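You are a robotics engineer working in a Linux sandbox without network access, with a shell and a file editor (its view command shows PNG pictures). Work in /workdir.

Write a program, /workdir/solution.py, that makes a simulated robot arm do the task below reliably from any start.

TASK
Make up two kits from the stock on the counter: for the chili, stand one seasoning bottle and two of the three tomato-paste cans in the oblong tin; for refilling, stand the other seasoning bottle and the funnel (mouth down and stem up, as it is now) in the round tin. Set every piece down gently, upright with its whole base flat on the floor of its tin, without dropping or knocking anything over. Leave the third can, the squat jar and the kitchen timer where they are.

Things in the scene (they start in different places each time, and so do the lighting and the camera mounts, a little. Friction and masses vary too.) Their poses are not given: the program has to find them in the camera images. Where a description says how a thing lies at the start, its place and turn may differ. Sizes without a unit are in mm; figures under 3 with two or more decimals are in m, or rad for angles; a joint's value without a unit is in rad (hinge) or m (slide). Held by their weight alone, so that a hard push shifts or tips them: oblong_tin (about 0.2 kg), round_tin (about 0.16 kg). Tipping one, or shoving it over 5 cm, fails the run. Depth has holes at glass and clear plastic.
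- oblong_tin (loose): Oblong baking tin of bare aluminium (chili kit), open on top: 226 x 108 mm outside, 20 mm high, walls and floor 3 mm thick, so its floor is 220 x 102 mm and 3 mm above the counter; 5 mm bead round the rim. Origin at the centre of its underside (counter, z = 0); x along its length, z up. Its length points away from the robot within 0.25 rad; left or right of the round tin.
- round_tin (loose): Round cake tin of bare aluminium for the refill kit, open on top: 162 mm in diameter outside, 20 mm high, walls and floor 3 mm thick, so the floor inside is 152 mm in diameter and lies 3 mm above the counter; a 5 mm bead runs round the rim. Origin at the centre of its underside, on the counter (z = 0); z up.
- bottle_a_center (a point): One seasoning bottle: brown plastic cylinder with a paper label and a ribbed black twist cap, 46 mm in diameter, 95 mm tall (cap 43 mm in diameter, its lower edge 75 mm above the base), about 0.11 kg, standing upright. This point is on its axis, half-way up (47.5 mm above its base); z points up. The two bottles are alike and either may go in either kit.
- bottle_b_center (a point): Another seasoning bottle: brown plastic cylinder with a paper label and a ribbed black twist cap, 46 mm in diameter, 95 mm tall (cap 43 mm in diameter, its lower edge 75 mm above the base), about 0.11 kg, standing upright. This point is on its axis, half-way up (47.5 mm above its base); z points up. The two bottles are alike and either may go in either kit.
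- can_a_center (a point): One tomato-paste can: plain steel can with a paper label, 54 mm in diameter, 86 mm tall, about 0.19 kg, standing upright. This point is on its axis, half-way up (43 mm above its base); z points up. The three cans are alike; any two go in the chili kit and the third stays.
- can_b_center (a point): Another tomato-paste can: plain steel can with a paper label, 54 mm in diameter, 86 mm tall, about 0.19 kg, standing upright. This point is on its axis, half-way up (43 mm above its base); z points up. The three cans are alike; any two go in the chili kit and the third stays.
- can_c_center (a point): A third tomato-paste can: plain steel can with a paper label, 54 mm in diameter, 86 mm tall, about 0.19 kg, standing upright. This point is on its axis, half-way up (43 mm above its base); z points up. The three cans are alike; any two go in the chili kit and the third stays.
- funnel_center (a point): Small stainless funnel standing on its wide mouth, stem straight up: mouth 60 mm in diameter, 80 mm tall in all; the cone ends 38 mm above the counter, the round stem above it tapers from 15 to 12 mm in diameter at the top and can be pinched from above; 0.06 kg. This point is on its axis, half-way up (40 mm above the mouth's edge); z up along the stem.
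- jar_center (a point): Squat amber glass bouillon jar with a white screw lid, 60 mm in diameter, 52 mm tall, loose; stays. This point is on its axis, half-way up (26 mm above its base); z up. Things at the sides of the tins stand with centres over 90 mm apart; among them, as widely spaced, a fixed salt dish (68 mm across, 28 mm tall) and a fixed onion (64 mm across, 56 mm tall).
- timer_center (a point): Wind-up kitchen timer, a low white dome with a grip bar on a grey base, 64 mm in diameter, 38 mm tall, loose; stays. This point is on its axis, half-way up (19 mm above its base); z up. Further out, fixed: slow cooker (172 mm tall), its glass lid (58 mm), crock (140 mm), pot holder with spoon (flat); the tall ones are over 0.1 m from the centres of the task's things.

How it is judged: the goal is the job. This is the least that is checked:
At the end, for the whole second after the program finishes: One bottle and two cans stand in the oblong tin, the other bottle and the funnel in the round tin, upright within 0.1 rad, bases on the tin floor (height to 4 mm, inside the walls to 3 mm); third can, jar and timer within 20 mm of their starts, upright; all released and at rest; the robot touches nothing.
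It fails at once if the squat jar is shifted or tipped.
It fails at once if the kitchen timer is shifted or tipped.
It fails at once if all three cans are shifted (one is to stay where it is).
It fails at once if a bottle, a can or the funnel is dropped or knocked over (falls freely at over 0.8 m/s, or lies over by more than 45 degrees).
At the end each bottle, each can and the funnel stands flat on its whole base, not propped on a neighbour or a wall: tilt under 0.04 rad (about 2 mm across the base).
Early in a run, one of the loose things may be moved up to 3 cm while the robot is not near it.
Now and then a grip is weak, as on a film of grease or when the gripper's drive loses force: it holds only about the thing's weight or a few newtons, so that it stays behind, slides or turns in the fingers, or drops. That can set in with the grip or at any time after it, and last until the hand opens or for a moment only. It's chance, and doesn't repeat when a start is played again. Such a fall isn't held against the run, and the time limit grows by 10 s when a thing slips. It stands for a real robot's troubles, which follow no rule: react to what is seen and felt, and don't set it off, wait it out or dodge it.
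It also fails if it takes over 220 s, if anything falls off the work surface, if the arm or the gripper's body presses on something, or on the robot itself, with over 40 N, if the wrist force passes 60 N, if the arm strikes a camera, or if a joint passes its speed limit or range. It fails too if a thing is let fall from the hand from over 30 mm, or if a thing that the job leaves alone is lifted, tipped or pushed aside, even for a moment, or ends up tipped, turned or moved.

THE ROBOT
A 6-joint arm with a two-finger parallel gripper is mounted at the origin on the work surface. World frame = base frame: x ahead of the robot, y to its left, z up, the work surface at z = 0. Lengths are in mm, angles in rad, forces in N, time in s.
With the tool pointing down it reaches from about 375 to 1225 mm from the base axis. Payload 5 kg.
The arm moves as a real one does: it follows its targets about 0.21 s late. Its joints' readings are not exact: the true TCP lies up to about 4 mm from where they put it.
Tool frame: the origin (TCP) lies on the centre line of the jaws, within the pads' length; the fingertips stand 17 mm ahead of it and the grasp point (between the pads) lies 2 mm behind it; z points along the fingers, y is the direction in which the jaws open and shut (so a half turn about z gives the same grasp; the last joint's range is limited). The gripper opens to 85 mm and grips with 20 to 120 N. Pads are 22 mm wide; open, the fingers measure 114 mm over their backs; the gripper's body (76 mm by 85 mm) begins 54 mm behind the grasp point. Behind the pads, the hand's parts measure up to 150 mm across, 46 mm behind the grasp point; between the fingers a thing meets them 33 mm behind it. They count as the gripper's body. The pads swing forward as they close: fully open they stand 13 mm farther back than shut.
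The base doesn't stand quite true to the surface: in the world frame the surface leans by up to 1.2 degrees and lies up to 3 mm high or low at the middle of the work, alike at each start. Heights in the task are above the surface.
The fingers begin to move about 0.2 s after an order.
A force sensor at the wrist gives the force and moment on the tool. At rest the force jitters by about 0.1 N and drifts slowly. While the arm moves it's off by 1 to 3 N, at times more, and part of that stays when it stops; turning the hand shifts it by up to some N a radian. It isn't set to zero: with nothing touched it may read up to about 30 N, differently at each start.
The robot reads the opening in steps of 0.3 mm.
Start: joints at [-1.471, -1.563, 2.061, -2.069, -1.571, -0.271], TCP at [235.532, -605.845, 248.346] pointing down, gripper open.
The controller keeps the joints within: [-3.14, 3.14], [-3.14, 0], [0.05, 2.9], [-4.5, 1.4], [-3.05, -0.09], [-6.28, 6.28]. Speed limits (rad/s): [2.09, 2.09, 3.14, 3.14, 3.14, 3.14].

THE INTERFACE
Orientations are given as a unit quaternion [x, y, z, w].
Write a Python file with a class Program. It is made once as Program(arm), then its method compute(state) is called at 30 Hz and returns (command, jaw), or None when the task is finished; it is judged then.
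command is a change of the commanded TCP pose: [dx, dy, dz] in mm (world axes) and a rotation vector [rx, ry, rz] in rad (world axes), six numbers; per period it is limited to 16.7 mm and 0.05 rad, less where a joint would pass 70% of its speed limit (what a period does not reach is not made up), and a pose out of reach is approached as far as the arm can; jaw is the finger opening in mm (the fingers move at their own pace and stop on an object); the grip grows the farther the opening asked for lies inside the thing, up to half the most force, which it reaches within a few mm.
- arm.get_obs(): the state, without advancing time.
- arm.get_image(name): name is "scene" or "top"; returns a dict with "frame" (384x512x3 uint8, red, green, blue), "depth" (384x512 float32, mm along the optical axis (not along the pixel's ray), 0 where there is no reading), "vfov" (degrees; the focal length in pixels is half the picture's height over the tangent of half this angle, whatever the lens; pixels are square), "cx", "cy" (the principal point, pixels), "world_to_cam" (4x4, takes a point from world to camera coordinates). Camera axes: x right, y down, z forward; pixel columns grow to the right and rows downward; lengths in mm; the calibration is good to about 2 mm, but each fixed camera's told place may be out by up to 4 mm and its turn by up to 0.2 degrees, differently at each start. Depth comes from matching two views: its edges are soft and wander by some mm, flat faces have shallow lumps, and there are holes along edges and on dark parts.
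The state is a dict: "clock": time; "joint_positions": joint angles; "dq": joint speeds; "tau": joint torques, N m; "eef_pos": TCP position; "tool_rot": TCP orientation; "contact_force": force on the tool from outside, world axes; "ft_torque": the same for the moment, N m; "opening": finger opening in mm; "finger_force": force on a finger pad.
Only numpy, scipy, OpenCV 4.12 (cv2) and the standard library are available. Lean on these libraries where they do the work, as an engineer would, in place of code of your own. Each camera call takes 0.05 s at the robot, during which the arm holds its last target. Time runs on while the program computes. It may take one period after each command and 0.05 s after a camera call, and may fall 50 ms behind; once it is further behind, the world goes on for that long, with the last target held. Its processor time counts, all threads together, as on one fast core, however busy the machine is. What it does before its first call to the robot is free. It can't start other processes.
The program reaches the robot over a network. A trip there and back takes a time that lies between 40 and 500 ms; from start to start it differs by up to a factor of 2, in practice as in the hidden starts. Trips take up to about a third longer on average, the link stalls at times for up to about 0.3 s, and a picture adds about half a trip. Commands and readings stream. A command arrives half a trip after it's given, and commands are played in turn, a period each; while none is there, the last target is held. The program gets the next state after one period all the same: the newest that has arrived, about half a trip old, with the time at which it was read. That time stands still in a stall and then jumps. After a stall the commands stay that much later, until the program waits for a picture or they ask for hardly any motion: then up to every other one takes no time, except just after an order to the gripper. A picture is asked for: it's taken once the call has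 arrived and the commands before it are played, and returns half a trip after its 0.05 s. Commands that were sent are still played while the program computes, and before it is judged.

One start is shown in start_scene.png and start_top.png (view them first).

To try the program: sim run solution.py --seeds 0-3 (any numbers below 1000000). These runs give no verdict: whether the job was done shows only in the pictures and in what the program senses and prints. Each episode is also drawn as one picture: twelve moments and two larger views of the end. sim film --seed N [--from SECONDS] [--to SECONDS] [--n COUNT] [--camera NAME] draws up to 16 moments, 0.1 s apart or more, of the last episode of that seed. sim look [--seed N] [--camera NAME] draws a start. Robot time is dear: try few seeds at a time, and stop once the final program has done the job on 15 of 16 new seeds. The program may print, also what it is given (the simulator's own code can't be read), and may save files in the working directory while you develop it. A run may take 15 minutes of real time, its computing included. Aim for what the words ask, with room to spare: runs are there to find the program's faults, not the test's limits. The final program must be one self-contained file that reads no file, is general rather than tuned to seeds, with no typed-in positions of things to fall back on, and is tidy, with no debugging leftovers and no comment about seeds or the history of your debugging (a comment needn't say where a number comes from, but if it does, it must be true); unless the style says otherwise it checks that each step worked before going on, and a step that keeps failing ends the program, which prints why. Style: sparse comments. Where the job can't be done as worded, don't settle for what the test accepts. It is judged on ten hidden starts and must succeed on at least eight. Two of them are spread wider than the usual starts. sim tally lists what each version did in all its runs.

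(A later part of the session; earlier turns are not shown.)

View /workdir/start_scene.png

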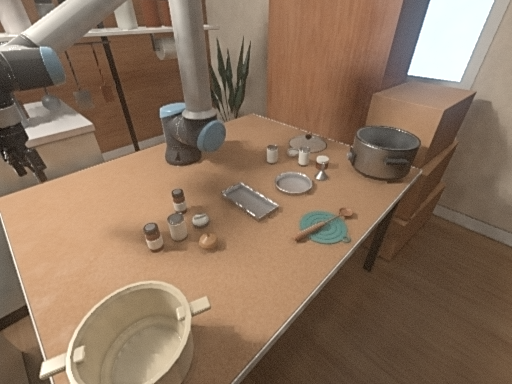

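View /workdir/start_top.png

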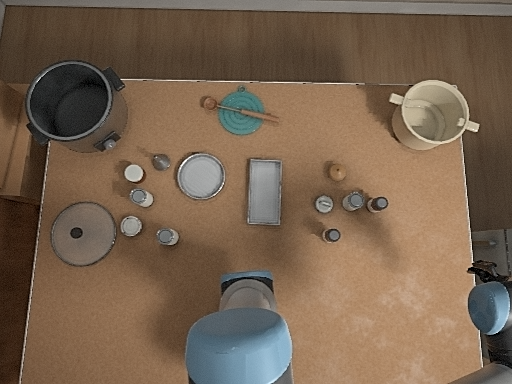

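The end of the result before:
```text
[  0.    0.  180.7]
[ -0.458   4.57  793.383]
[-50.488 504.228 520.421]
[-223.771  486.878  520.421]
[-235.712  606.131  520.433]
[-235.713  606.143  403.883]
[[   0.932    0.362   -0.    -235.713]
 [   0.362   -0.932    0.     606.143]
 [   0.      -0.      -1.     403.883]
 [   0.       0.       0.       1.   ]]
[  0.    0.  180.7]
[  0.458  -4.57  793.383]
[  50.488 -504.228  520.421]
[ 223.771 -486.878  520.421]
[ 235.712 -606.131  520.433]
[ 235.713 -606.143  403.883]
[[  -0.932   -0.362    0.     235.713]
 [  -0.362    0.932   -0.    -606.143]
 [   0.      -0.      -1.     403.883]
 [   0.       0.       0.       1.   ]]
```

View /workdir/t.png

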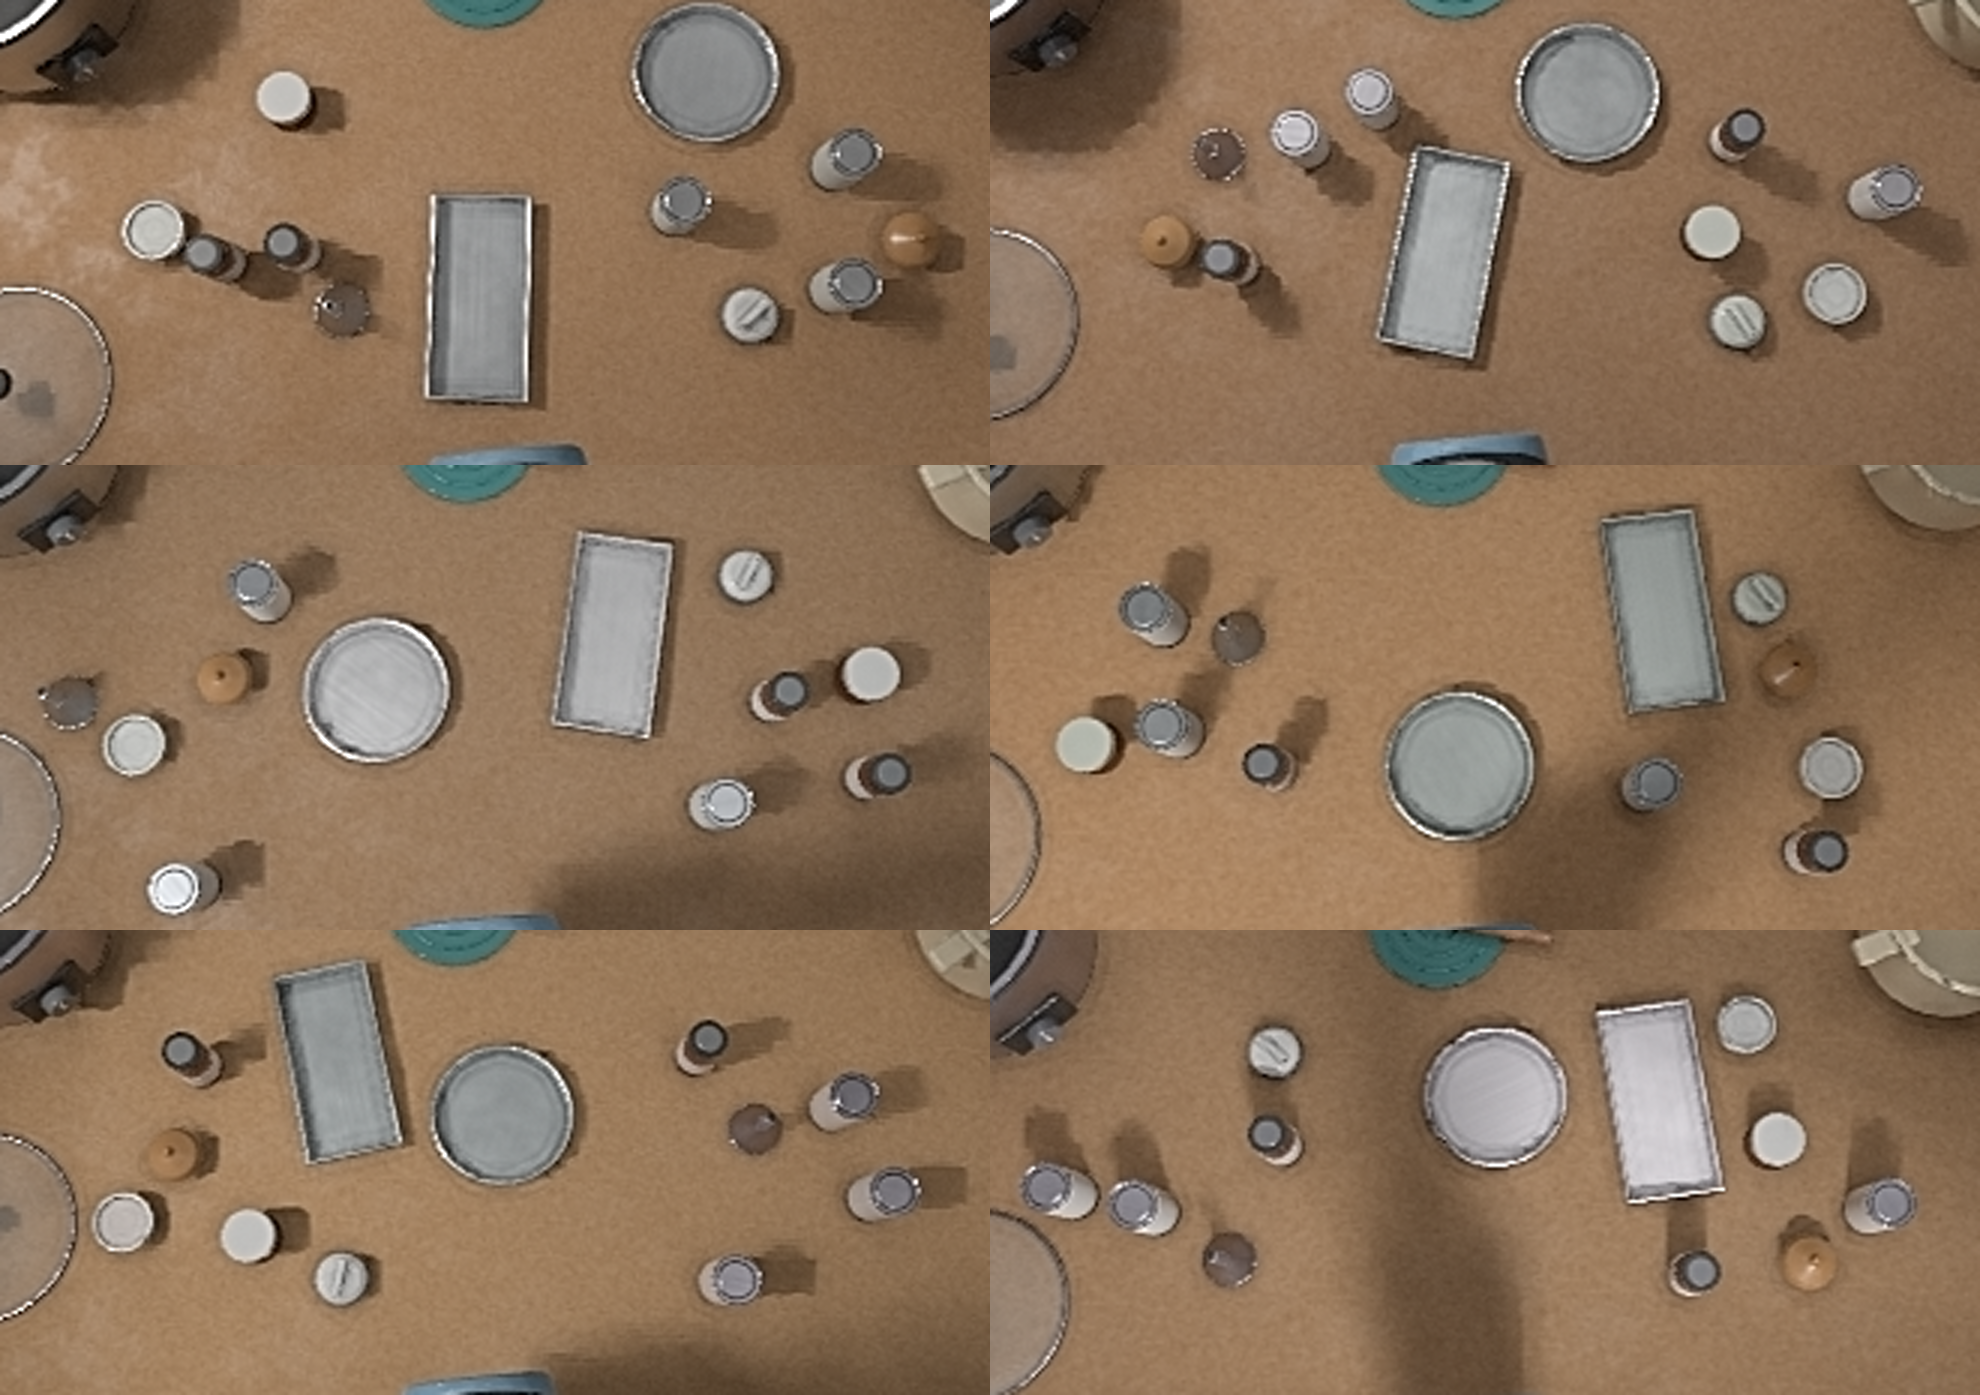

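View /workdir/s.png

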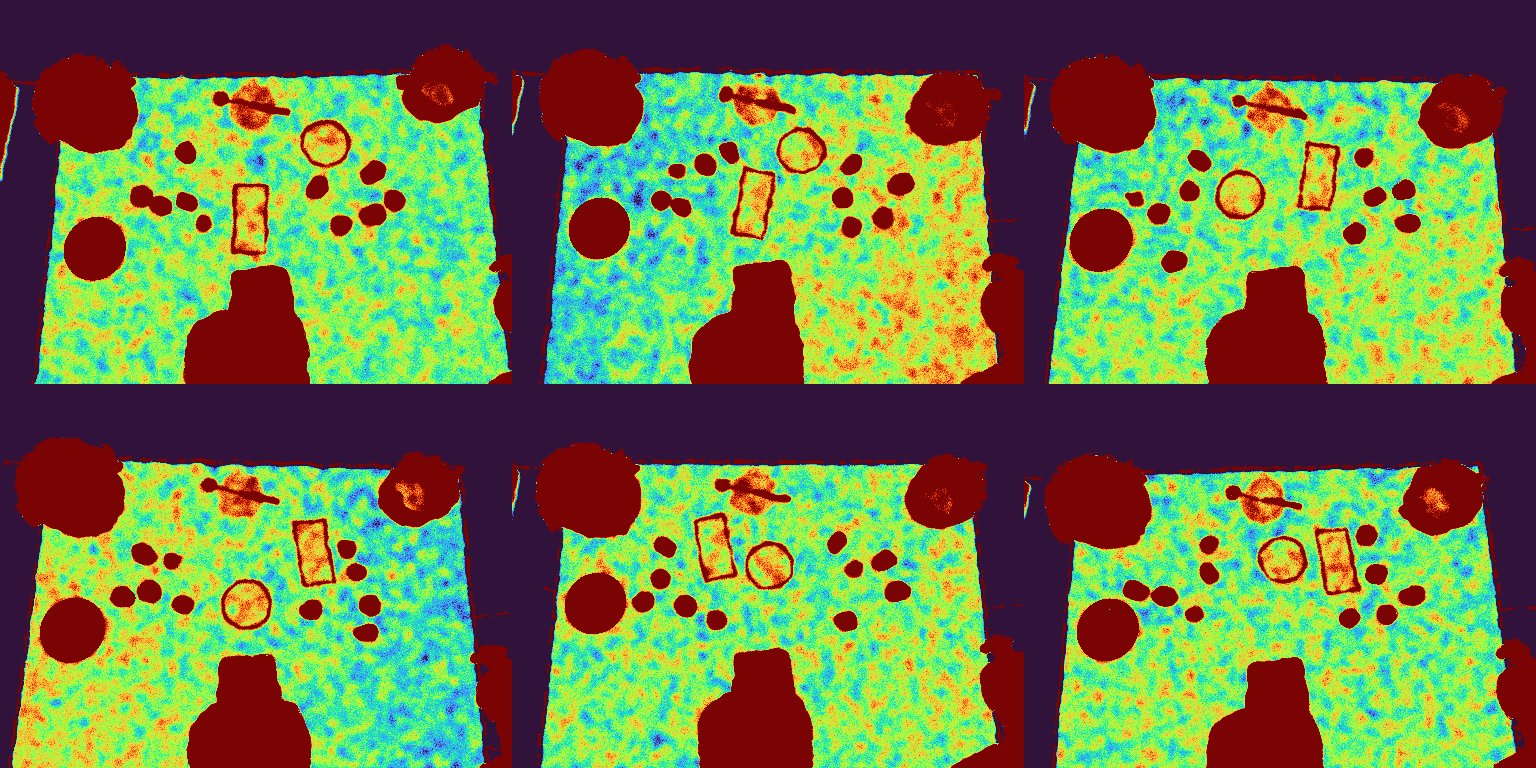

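```bash
cd /workdir; cat > percep.py <<'E'
"""Make up two kits of kitchen stock in two tins.

Planning is done in the counter frame: the world frame tilted and lifted so that the counter is z = 0.
"""
from dataclasses import dataclass

import cv2
import numpy as np
from scipy import ndimage
from scipy.optimize import linear_sum_assignment
from scipy.spatial.transform import Rotation

# Outlines as (height, radius) pairs.
SHAPES = {
    "can": [(0, 27), (86, 27)],
    "bottle": [(0, 23), (66, 23), (75, 21.5), (95, 21.5)],
    "funnel": [(0, 30), (38, 7.5), (80, 6)],
    "jar": [(0, 30), (52, 30)],
    "timer": [(0, 32), (16, 32), (26, 24), (32, 12), (38, 4)],
    "salt": [(0, 30), (28, 34)],
    "onion": [(0, 14), (10, 27), (25, 32), (40, 27), (50, 14), (56, 3)],
}
STOCK = ["can"] * 3 + ["bottle"] * 2 + ["funnel", "jar", "timer", "salt", "onion"]
RIM_HEIGHT, FLOOR_HEIGHT = 20.0, 3.0
OBLONG_RIM, OBLONG_FLOOR = np.array([112.0, 53.0]), np.array([110.0, 51.0])
ROUND_RIM, ROUND_FLOOR = 79.0, 76.0

# Plan-view grid over the counter in front of the arm.
CELL = 4.0
GRID_MIN, GRID_MAX = np.array([200.0, -680.0]), np.array([920.0, 680.0])
GRID = np.stack(np.meshgrid(*[np.arange(a, b, CELL) for a, b in zip(GRID_MIN, GRID_MAX)], indexing="ij"), -1)


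class Failure(Exception):
    pass


def norm(v):
    return np.linalg.norm(v, axis=-1)


def unit(angle):
    return np.stack([np.cos(angle), np.sin(angle)], -1)


def turn(xy, angle):
    c, s = np.cos(angle), np.sin(angle)
    return np.asarray(xy) @ np.array([[c, s], [-s, c]])


def at_height(xy, z):
    xy = np.asarray(xy, float)
    return np.concatenate([xy, np.broadcast_to(z, xy.shape[:-1])[..., None]], -1)


def cell_of(xy):
    index = np.clip(np.rint((xy - GRID_MIN) / CELL).astype(int), 0, np.array(GRID.shape[:2]) - 1)
    return index[..., 0], index[..., 1]


def on_grid(xy):
    return np.all((xy > GRID_MIN) & (xy < GRID_MAX), -1)


def square(half, step):
    ticks = np.arange(-half, half + step / 2, step)
    return np.stack(np.meshgrid(ticks, ticks), -1).reshape(-1, 2)


@dataclass(eq=False)
class Thing:
    kind: str
    xy: np.ndarray
    base: float = 0.0
    misfit: float = 0.0

    @property
    def radius(self):
        return max(r for _, r in SHAPES[self.kind])

    @property
    def height(self):
        return SHAPES[self.kind][-1][0]


@dataclass(eq=False)
class Tin:
    kind: str
    xy: np.ndarray
    yaw: float = 0.0

    def room(self, xy):
        """Distance from a point to the nearest wall, positive inside."""
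        local = turn(xy - self.xy, -self.yaw)
        if self.kind == "round":
            return ROUND_FLOOR - norm(local)
        return np.min(OBLONG_FLOOR - abs(local), -1)

    def rim(self):
        """Points on the rim, relative to the centre, and their outward normals."""
        if self.kind == "round":
            normals = unit(np.linspace(0, 2 * np.pi, 96, endpoint=False))
            return ROUND_RIM * normals, normals
        points, normals = [], []
        for n, count in (((1, 0), 16), ((-1, 0), 16), ((0, 1), 32), ((0, -1), 32)):
            along = np.linspace(-0.92, 0.92, count)[:, None] * n[::-1]
            points.append((along + n) * OBLONG_RIM)
            normals.append(np.tile(n, (count, 1)))
        return turn(np.vstack(points), self.yaw), turn(np.vstack(normals), self.yaw)


class View:
    """The mean of a few pictures from one camera."""

    def __init__(self, shots, correction=np.eye(4)):
        first = shots[0]
        depths = np.array([s["depth"] for s in shots])
        count = (depths > 0).sum(0)
        self.valid = count > 0
        self.depth = depths.sum(0) / np.maximum(count, 1).astype(np.float32)
        self.colour = np.mean([s["frame"] for s in shots], 0, dtype=np.float32)
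        rows, cols = self.depth.shape
        self.focal = rows / 2 / np.tan(np.radians(first["vfov"]) / 2)
        self.centre = np.array([first["cx"], first["cy"]])
        pose = correction @ np.linalg.inv(first["world_to_cam"])
        self.axes, self.eye = pose[:3, :3], pose[:3, 3]
        pixels = np.stack(np.meshgrid(np.arange(cols), np.arange(rows)), -1)
        self.rays = at_height((pixels - self.centre) / self.focal, 1.0) @ self.axes.T
        self.points = self.eye + self.rays * self.depth[..., None]
        self.height = np.where(self.valid, self.points[..., 2], 0).astype(np.float32)

    def project(self, points):
        local = (points - self.eye) @ self.axes
        return local[..., :2] / local[..., 2:] * self.focal + self.centre

    def sample(self, image, points):
        uv = self.project(points).astype(np.float32)
        return cv2.remap(image, uv, None, cv2.INTER_LINEAR)

    def fit_counter(self):
        """Returns the counter's normal and a point on it."""
        p = self.points[self.valid & on_grid(self.points[..., :2]) & (abs(self.height) < 30)][::3]
        middle = (GRID_MIN + GRID_MAX) / 2
        design = at_height(p[:, :2] - middle, 1.0)
        keep = np.ones(len(p), bool)
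        for tolerance in (10, 6, 4, 4, 4):
            plane = np.linalg.lstsq(design[keep], p[keep, 2], rcond=None)[0]
            keep = abs(design @ plane - p[:, 2]) < tolerance
        normal = at_height(-plane[:2], 1.0)
        return normal / norm(normal), at_height(middle, plane[2])

    def window(self, xy, half=19):
        u, v = np.rint(self.project(at_height(xy, 42.0))).astype(int)
        rows, cols = self.depth.shape
        u, v = np.clip(u, half, cols - half - 1), np.clip(v, half, rows - half - 1)
        return np.s_[v - half:v + half + 1, u - half:u + half + 1]

    def render(self, thing, window):
        """The heights that a window of the picture would show if the thing stood there alone."""
        rays = self.rays[window]
        levels = np.linspace(0, thing.height, 30)
        radii = np.interp(levels, *np.transpose(SHAPES[thing.kind]))
        levels = levels + thing.base
        reach = (levels - self.eye[2]) / rays[..., 2:]
        dx, dy = (self.eye[i] - thing.xy[i] + reach * rays[..., i:i + 1] for i in (0, 1))
        return np.max((dx * dx + dy * dy < radii ** 2) * levels, -1).astype(np.float32)

    def match(self, thing, window):
        """Shift the thing to where it best explains the depth, and note how well it does."""
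        model = cv2.GaussianBlur(self.render(thing, window), (0, 0), 1.2)[3:-3, 3:-3]
        weight = cv2.dilate(np.float32(model > 4), np.ones((3, 3)))
        seen, valid = (np.lib.stride_tricks.sliding_window_view(a[window], model.shape)
                       for a in (self.height, self.valid))
        error = np.where(valid, np.minimum(abs(seen - model), 25), 12)
        misfit = (error * weight).sum((2, 3)) / max(weight.sum(), 1)
        row, col = np.unravel_index(misfit.argmin(), misfit.shape)
        u, v = self.project(at_height(thing.xy, thing.height / 2)) + (col - 3, row - 3)
        ray = self.axes @ at_height((np.array([u, v]) - self.centre) / self.focal, 1.0)
        thing.xy = (self.eye + ray * (thing.height / 2 - self.eye[2]) / ray[2])[:2]
        thing.misfit = misfit.min()

    def align(self, xy, rings, span):
        """Shift outlines onto the colour edges. Each ring is (offsets, normals, height)."""
        for half, step in ((span, 1.5), (1.5, 0.5)):
            trials = xy + square(half, step)
            score = 0
            for offsets, normals, z in rings:
                across = [self.sample(self.colour, at_height(trials[:, None] + offsets + d * normals, z))
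                          for d in (-4.5, -1.5, 1.5, 4.5)]
                score = score + np.sqrt(norm(np.diff(across, axis=0))).mean((0, 2))
            xy = trials[score.argmax()]
        return xy, score.max()

    def align_thing(self, thing):
        normals = unit(np.linspace(0, 2 * np.pi, 48, endpoint=False))
        z, radius = SHAPES[thing.kind][0 if thing.kind == "funnel" else -1]
        thing.xy, _ = self.align(thing.xy, [((radius - 2) * normals, normals, z + thing.base)], 6)

    def align_tin(self, tin, span, turns=(0.0,)):
        fits = []
        for yaw in tin.yaw + np.asarray(turns):
            xy, score = self.align(tin.xy, [(*Tin(tin.kind, tin.xy, yaw).rim(), RIM_HEIGHT - 2)], span)
            fits.append((score, Tin(tin.kind, xy, yaw)))
        return max(fits, key=lambda fit: fit[0])[1]


def find_tin(view, kind):
    height = view.sample(view.height, at_height(GRID, RIM_HEIGHT - 2))
    ridge = np.float32(np.clip(height - ndimage.grey_opening(height, 7), 0, 10) * (height < 26))
    half = 34
    best, found = 0, None
    for yaw in np.arange(-0.6, 0.61, 0.04) if kind == "oblong" else [0.0]:
        rim = np.rint(Tin(kind, None, yaw).rim()[0] / CELL).astype(int) + half
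        template = np.zeros((2 * half + 1,) * 2, np.float32)
        template[rim[:, 0], rim[:, 1]] = 1
        score = cv2.filter2D(ridge, -1, template / template.sum(), borderType=cv2.BORDER_CONSTANT)
        if score.max() > best:
            best, found = score.max(), Tin(kind, GRID.reshape(-1, 2)[score.argmax()], yaw)
    if best < 4:
        raise Failure(f"cannot see the {kind} tin")
    return view.align_tin(found, 6, np.arange(-0.04, 0.041, 0.01) if kind == "oblong" else [0.0])


def plan_heights(points):
    heights = np.zeros(GRID.shape[:2], np.float32)
    points = points[on_grid(points[:, :2])]
    np.maximum.at(heights, cell_of(points[:, :2]), points[:, 2])
    return heights


def find_things(view, tins):
    heights = ndimage.grey_closing(plan_heights(view.points[view.valid]), 2)
    smooth = ndimage.gaussian_filter(heights, 2)
    peaks = (smooth == ndimage.maximum_filter(smooth, 13)) & (smooth > 20)
    peaks &= ndimage.maximum_filter(heights, 13) < 112
    kinds = list(SHAPES)
    fits = []
    for xy in GRID[peaks]:
        near = norm(GRID - xy) < 40
        xy = GRID[near & (heights > 0.75 * heights[near].max())].mean(0)
        base = FLOOR_HEIGHT * any(tin.room(xy) > 0 for tin in tins)
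        fits.append([Thing(kind, xy, base) for kind in kinds])
        for thing in fits[-1]:
            view.match(thing, view.window(xy))
    cost = np.array([[row[kinds.index(kind)].misfit for kind in STOCK] for row in fits]).reshape(-1, len(STOCK))
    things = [fits[i][kinds.index(STOCK[j])] for i, j in zip(*linear_sum_assignment(np.minimum(cost, 14)))]
    return things, fits
E
cat > tp.py <<'E'
import pickle,glob,time
from percep import *
np.set_printoptions(precision=1,suppress=True,linewidth=200)
def calib(shots):
    views=[View(shots[n]) for n in('top','scene')]
    pl=[v.fit_counter() for v in views]
    n=np.mean([p[0] for p in pl],0);o=np.mean([p[1] for p in pl],0)
    tilt=Rotation.align_vectors([n],[[0,0,1]])[0]
    out={}
    for name,v,(nn,p) in zip(('top','scene'),views,pl):
        R=Rotation.align_vectors([[0,0,1]],[nn])[0].as_matrix()
        C=np.eye(4);C[:3,:3]=R
        eye=tilt.inv().apply(v.eye-o)+[o[0],o[1],0];eye[2]=(v.eye-p)@nn
        C[:3,3]=eye-R@v.eye;out[name]=C
    return out
R=[]
for f in sorted(glob.glob('data/g*.pkl')):
    d=pickle.load(open(f,'rb'));C=calib(d);t0=time.time()
    v=View(d['top'][:2],C['top']);s=View(d['scene'][:2],C['scene']);t1=time.time()
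    tins=[find_tin(v,k) for k in('oblong','round')];t2=time.time()
    th,fits=find_things(v,tins);print(f,t1-t0,t2-t1,time.time()-t2,len(fits))
    for t in tins: print(t,s.align_tin(t,15).xy-t.xy)
    im=cv2.resize(np.uint8(v.colour[...,::-1]),None,fx=4,fy=4,interpolation=cv2.INTER_CUBIC)
    def dr(P):
        for p in v.project(P): cv2.circle(im,tuple(np.int32(p*4+1.5+.5)),0,(0,255,0),-1)
    for t in tins: dr(at_height(t.rim()[0]+t.xy,18))
    for row in fits:
        t=[t for t in row if t in th]
        msg=''
        if t and t[0].kind in('can','bottle','funnel'):
            t=t[0];x0=t.xy;v.align_thing(t);x1=t.xy;s.align_thing(t);msg=(t.kind,x1,x1-x0,t.xy-x1);t.xy=x1
            z,r=SHAPES[t.kind][0 if t.kind=='funnel' else -1];dr(at_height(t.xy+r*unit(np.linspace(0,6.28,30)),z))
        elif t: msg=t[0].kind
        print('  ',row[0].xy,np.array([x.misfit for x in row]),msg)
    R.append(im[480:1100,440:1680])
cv2.imwrite('t.png',np.vstack(R[:3]));cv2.imwrite('s.png',np.vstack(R[3:6]))
E
python3 tp.py
```

View /workdir/t.png

```text
data/g00_871.pkl 0.05221915245056152 0.2880847454071045 0.21808123588562012 16
Tin(kind='oblong', xy=array([418.5,  63. ]), yaw=np.float64(-0.00999999999999944)) [ 5.5 -3.5]
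Tin(kind='round', xy=array([ 681.5, -198.5]), yaw=np.float64(0.0)) [-1.  0.]
   [330.1 597.9] [12.9 12.6 13.7 10.3 14.2 14.6 11. ] 
   [406.  227.6] [17.1 15.9  2.7 15.2  7.9 11.1 13.5] ('funnel', array([407. , 219.5]), array([ 1. , -1.5]), array([-7.5, -3.5]))
   [ 397.3 -230.8] [16.6 15.1  8.7 14.2  3.5  4.   9.9] timer
   [ 429.2 -332.7] [ 6.1 10.9 15.2 15.2 14.7 15.8 15.1] ('can', array([ 429.2, -332.7]), array([-0.5,  2.5]), array([ 2.5, -1.5]))
   [459.2 357.4] [ 8.8  4.6 14.3 12.4 15.3 14.  14.2] ('bottle', array([461.7, 354.6]), array([2.5, 0.5]), array([ 4., -7.]))
   [475.7 271.9] [ 9.9  4.3 13.5 13.2 14.8 14.2 14.8] ('bottle', array([472.4, 267.9]), array([ 0. , -0.5]), array([-3.5, -3.5]))
   [486.4 433.8] [17.9 16.9  9.8 17.1  8.9  8.7 15.2] salt
   [ 484.1 -416.2] [15.9 15.5 10.9 10.2  8.2  6.6  4.6] onion
   [ 519.5 -159.4] [ 6.2 11.  14.8 15.7 15.7 16.3 16.1] ('can', array([ 519.5, -159.4]), array([ 1.5, -2. ]), array([-1.5, -1.5]))
   [ 570.7 -340.8] [ 4.2  9.5 14.7 13.9 14.6 15.2 14.3] ('can', array([ 570.7, -340.8]), array([1., 1.]), array([-0.5, -3. ]))
   [643.9 281.1] [14.3 14.6 13.6  4.9 15.2 13.1  7.3] jar
   [686.8 635.1] [21.7 22.7 23.6 21.8 21.9 21.5 22.2] 
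   [788.  624.4] [20.1 20.1 18.4 16.4 15.9 14.7 14.5] 
   [817.5 -10.9] [16.8 16.1  8.1 16.1  9.2 10.4 14.6] 
   [816.  545.1] [22.8 22.7 23.2 21.4 24.1 22.7 21.9] 
   [891.6 687.9] [17.9 17.5 19.  16.9 16.5 15.4 15.5] 
data/g01_874.pkl 0.03910970687866211 0.26810669898986816 0.1708214282989502 18
Tin(kind='oblong', xy=array([459.,  63.]), yaw=np.float64(-0.1699999999999996)) [ 5.5 -4.5]
Tin(kind='round', xy=array([ 646.5, -103. ]), yaw=np.float64(0.0)) [ 4. -2.]
   [374.5 600. ] [13.  12.7 13.6 10.4 14.  14.5 11. ] 
   [ 383.7 -271.6] [16.9 15.7  9.2 14.9  2.7  5.1 10.8] timer
   [ 415.3 -373.9] [16.3 15.4  9.2 14.8  4.9  4.9 11.7] salt
   [437.1 305.3] [10.1  6.3 12.2 12.9 13.3 13.4 13.4] ('bottle', array([441. , 297.7]), array([ 0.5, -1. ]), array([ 4.5, -7. ]))
   [463.9 377.5] [16.  14.8 11.3 11.4  6.2  7.3  5.9] onion
   [ 475.8 -230.6] [14.6 14.8 13.1  3.5 14.4 12.2  6.1] jar
   [ 528.3 -429. ] [ 4.6 10.1 14.1 13.7 14.3 15.1 14.2] ('can', array([ 528.3, -429. ]), array([1., 3.]), array([ 1.5, -1.5]))
   [574.8 335. ] [16.7 15.8  3.9 14.4  6.7 10.3 12.3] ('funnel', array([571.9, 331.5]), array([0.5, 3.5]), array([1., 6.]))
   [580.5 224.6] [ 4.5 10.5 14.4 13.8 15.7 15.8 15.2] ('can', array([580.5, 224.6]), array([-2.5,  1.5]), array([-1.5,  0. ]))
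   [ 595.4 -266.5] [ 9.2  6.  12.4 12.6 14.3 14.2 14. ] ('bottle', array([ 590.5, -265.9]), array([2. , 0.5]), array([ 2.5, -3. ]))
   [627.8 144.3] [ 7.7  7.8 13.1 12.9 14.9 15.2 15.2] ('can', array([627.8, 144.3]), array([ 2.5, -1. ]), array([ 7. , -5.5]))
   [736.5 587.6] [22.7 22.6 22.7 20.7 23.1 21.7 21.1] 
   [751.9 661.4] [20.1 20.  17.8 16.6 15.3 14.1 14.6] 
   [776.4 551.9] [22.8 22.6 22.6 20.9 22.9 21.5 21.1] 
   [783.4 606.1] [20.4 20.3 18.2 16.6 15.4 14.2 14.7] 
   [812.4 -46.2] [17.4 16.6  9.5 16.8 10.1 11.1 15. ] 
   [875.  687.6] [17.9 17.5 18.8 17.  16.1 15.  15.5] 
   [840.9 547.4] [21.9 21.7 20.6 19.5 20.  19.  18.9] 
data/g02_872.pkl 0.02173924446105957 0.1801130771636963 0.15060687065124512 16
Tin(kind='oblong', xy=array([ 578., -116.]), yaw=np.float64(-0.12999999999999956)) [ 2. -2.]
Tin(kind='round', xy=array([508. , 154.5]), yaw=np.float64(0.0)) [ 3. -2.]
   [285.5 352.3] [ 4.7 10.6 15.9 14.6 16.1 16.3 15.8] ('can', array([285.5, 352.3]), array([ 0.5, -0.5]), array([ 0. , -5.5]))
   [358.1 630.8] [12.7 12.4 13.5 10.6 14.  14.6 11.1] 
   [ 381.7 -226.6] [ 5.6 11.4 15.5 13.8 16.5 15.5 16.3] ('can', array([ 381.7, -226.6]), array([2., 1.]), array([ 1. , -1.5]))
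   [ 416.1 -406.1] [ 9.2  5.7 13.4 12.5 14.2 14.8 14.5] ('bottle', array([ 414.5, -398.5]), array([-1.5,  1. ]), array([ 1. , -4.5]))
   [440.3 420.6] [16.3 16.   9.2 14.4  5.8  4.  11.4] salt
   [490.9 523.6] [17.  15.9  3.5 15.1  8.1 11.2 13.2] ('funnel', array([492., 517.]), array([1. , 3.5]), array([-1.5, -7.5]))
   [ 504.8 -296.9] [ 8.9  4.  13.5 12.7 14.9 13.9 14.2] ('bottle', array([ 501.9, -294.2]), array([0.5, 2.5]), array([ 3.5, -6. ]))
   [515.7 327.2] [15.4 14.6 10.8 10.   7.   6.6  4.7] onion
   [ 524.  -389.6] [15.3 13.5 13.7  4.9 15.  13.2  7. ] jar
   [612.2 283.7] [ 6.1  8.3 13.9 14.  15.  15.5 15.1] ('can', array([612.2, 283.7]), array([-4.5, -7.5]), array([3. , 2.5]))
   [ 640.5 -273. ] [16.  15.   8.4 14.2  2.8  4.8 10.3] timer
   [718.4 634. ] [22.3 22.2 22.6 20.2 23.5 22.3 20.7] 
   [726.5 604.7] [22.7 22.4 22.8 21.  23.7 22.7 21.5] 
   [756.9 651.2] [20.1 20.1 18.4 16.1 16.  15.  14.4] 
   [814.7 -45.2] [17.  15.9  8.7 16.2  9.6 10.7 14.5] 
   [808.  648.9] [19.8 19.7 18.2 15.9 15.8 14.8 14.3] 
data/g03_873.pkl 0.023429393768310547 0.18526268005371094 0.14203476905822754 16
Tin(kind='oblong', xy=array([ 614.5, -196. ]), yaw=np.float64(0.1400000000000007)) [ 3.5 -0.5]
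Tin(kind='round', xy=array([430.,  34.]), yaw=np.float64(0.0)) [ 4.5 -1.5]
   [343.3 610.5] [13.  12.7 13.6 10.4 14.1 14.6 11. ] 
   [ 345.2 -351.1] [ 9.1  6.5 13.9 13.4 14.4 14.8 15.1] ('bottle', array([ 341., -351.]), array([-1.,  0.]), array([ 2.5, -4. ]))
   [ 407.3 -168. ] [ 4.8 11.  15.4 14.2 15.9 15.5 16.2] ('can', array([ 407.3, -168. ]), array([-4.,  7.]), array([ 7.5, -6.5]))
   [423.5 240. ] [ 9.5  5.  13.9 13.1 13.8 13.2 12.9] ('bottle', array([422.3, 236.6]), array([2., 0.]), array([ 6.5, -2. ]))
   [ 431.5 -377.3] [16.3 15.8  8.7 14.7  6.1  5.  12.4] salt
   [443.5 435.4] [14.8 14.4 13.7  4.2 15.2 13.7  7.4] jar
   [462.1 349.1] [ 5.6  9.9 14.9 14.8 16.4 16.4 16. ] ('can', array([462.1, 349.1]), array([0., 4.]), array([ 5., -4.]))
   [ 544.8 -340.4] [15.6 14.8  9.1 11.7  5.3  7.5  7.8] onion
   [581.3 291.3] [16.6 15.7  4.1 14.6  7.2 10.7 12.5] ('funnel', array([576.5, 289.6]), array([2., 2.]), array([3., 5.]))
   [587.5 373.7] [ 5.1  9.1 13.2 13.8 14.6 15.7 14.9] ('can', array([587.5, 373.7]), array([2. , 0.5]), array([ 4.5, -1.5]))
   [ 625.9 -308.8] [16.2 15.6  7.9 14.5  2.9  4.7 10.6] timer
   [715.9 639.1] [22.4 22.2 21.7 20.3 22.3 21.7 20.4] 
   [775.7 662.5] [20.3 20.1 18.3 16.8 15.6 14.3 14.8] 
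   [817.1  -2.9] [17.  16.3  8.6 16.3  9.3 10.6 15.1] 
   [827.2 496.1] [18.7 20.6 21.3 20.  19.6 20.3 20.1] 
   [820.8 610.8] [20.2 20.1 18.1 16.1 15.2 14.5 14.3] 
data/g04_2362.pkl 0.022275209426879883 0.1943044662475586 0.1691570281982422 17
Tin(kind='oblong', xy=array([619. , 194.5]), yaw=np.float64(0.20000000000000073)) [0.5 0.5]
Tin(kind='round', xy=array([554.5,  -0.5]), yaw=np.float64(0.0)) [0.5 1. ]
   [ 358.3 -249.9] [ 6.1  9.8 15.5 13.3 15.3 14.8 15.6] ('can', array([ 358.3, -249.9]), array([1. , 0.5]), array([ 7.5, -6. ]))
   [361.8 175.6] [16.3 15.2  9.7 14.7  2.6  4.3 10.6] timer
   [409.3 277.3] [14.2 15.5 14.2  4.5 15.6 14.4  8.6] jar
   [426.6 426. ] [16.4 16.3  8.7 15.   5.3  5.4 12.1] salt
   [431.6 611. ] [12.8 12.4 13.7 10.7 14.  14.6 11.4] 
   [ 451.6 -426.4] [ 5.  10.2 14.7 14.8 15.5 16.  15.6] ('can', array([ 451.6, -426.4]), array([-1.5, -1. ]), array([3., 0.]))
   [504.8 375.3] [15.3 14.6 11.6  9.3  8.1  7.7  3.3] onion
   [ 535.9 -296.1] [16.5 15.5  5.2 14.5  5.6  8.9 12.2] ('funnel', array([ 536.8, -299.7]), array([-2.5,  0. ]), array([-7. ,  6.5]))
   [ 558.1 -388.1] [ 4.8  9.6 14.3 14.  14.5 15.6 14.6] ('can', array([ 558.1, -388.1]), array([-1.5,  2. ]), array([ 6., -3.]))
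   [614.3 358.6] [ 9.6  5.1 12.6 11.9 14.1 14.1 13.2] ('bottle', array([611.2, 354. ]), array([ 0.5, -1. ]), array([-2.5, -5. ]))
   [ 623.  -232.2] [ 9.2  4.7 14.4 13.4 14.9 14.5 14.6] ('bottle', array([ 622. , -227.8]), array([-1.,  1.]), array([ 3.5, -1.5]))
   [718.9 646.3] [22.1 21.8 21.2 19.9 21.3 20.5 19.9] 
   [756.3 645.2] [20.1 20.  17.7 16.2 15.5 14.4 14.5] 
   [784. 608.] [20.3 20.3 18.2 16.7 15.7 14.4 14.8] 
   [808.  -47.3] [17.1 16.3  9.6 16.6 10.8 12.1 15. ] 
   [805.9 546.5] [22.5 22.3 21.5 19.9 21.6 20.5 20.1] 
   [836.3 623.7] [20.4 20.3 18.5 16.8 15.9 14.6 14.9] 
data/g05_2359.pkl 0.024051666259765625 0.20764541625976562 0.18651294708251953 17
Tin(kind='oblong', xy=array([ 587., -195.]), yaw=np.float64(0.12000000000000066)) [ 7.  -2.5]
Tin(kind='round', xy=array([596. ,  -5.5]), yaw=np.float64(0.0)) [ 8.  -3.5]
   [377.6 605.2] [12.8 12.5 13.5 10.6 14.1 14.6 11.3] 
   [ 384.1 -220. ] [ 8.7  4.9 15.  12.8 14.3 13.5 13.1] ('bottle', array([ 381.9, -210.9]), array([-5.5,  6. ]), array([ 7.5, -6. ]))
   [ 395.3 -348.3] [15.7 15.  11.  10.4  6.9  6.4  4.8] onion
   [419.9 301.7] [17.2 16.1  3.6 15.3  7.1 10.2 12.9] ('funnel', array([419.7, 305.6]), array([6.5, 4. ]), array([1. , 4.5]))
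   [ 452.9 -426.5] [ 6.2  7.8 13.3 13.2 13.9 15.2 14.6] ('can', array([ 452.9, -426.5]), array([-1.5,  5.5]), array([ 7.5, -4.5]))
   [475.3 385.7] [ 4.   9.9 15.  13.7 15.4 15.5 15. ] ('can', array([475.3, 385.7]), array([ 0.5, -3. ]), array([ 2.5, -0.5]))
   [494.5 483.8] [ 6.3  8.4 14.3 13.1 13.9 15.  14.1] ('can', array([494.5, 483.8]), array([ 0. , -1.5]), array([ 1.5, -1. ]))
   [ 527.7 -313.4] [14.4 14.5 13.7  3.7 15.7 13.4  7.8] jar
   [548.3 248.9] [ 9.3  6.1 12.8 11.8 13.4 13.  12.9] ('bottle', array([545.6, 243.1]), array([-2.5,  1. ]), array([ 3., -2.]))
   [658.5 252.3] [16.3 15.8  7.9 14.8  3.1  6.1 11.7] timer
   [ 666.  -297.6] [15.8 15.1  8.9 13.6  6.5  4.4 12.2] salt
   [715.9 632.9] [22.4 22.2 22.1 20.2 22.3 21.2 20.2] 
   [755.1 645.9] [20.2 20.1 18.  16.2 15.8 14.8 14.2] 
   [784.5 551.3] [22.6 22.4 22.5 20.8 22.4 20.9 20.9] 
   [811.4 637.6] [20.4 20.3 18.2 16.9 15.6 14.5 14.9] 
   [816.5 604.1] [20.3 20.2 17.9 16.7 15.1 13.9 15. ] 
   [856.1 513.9] [22.5 22.4 22.2 20.9 21.9 21.3 20.9]
```

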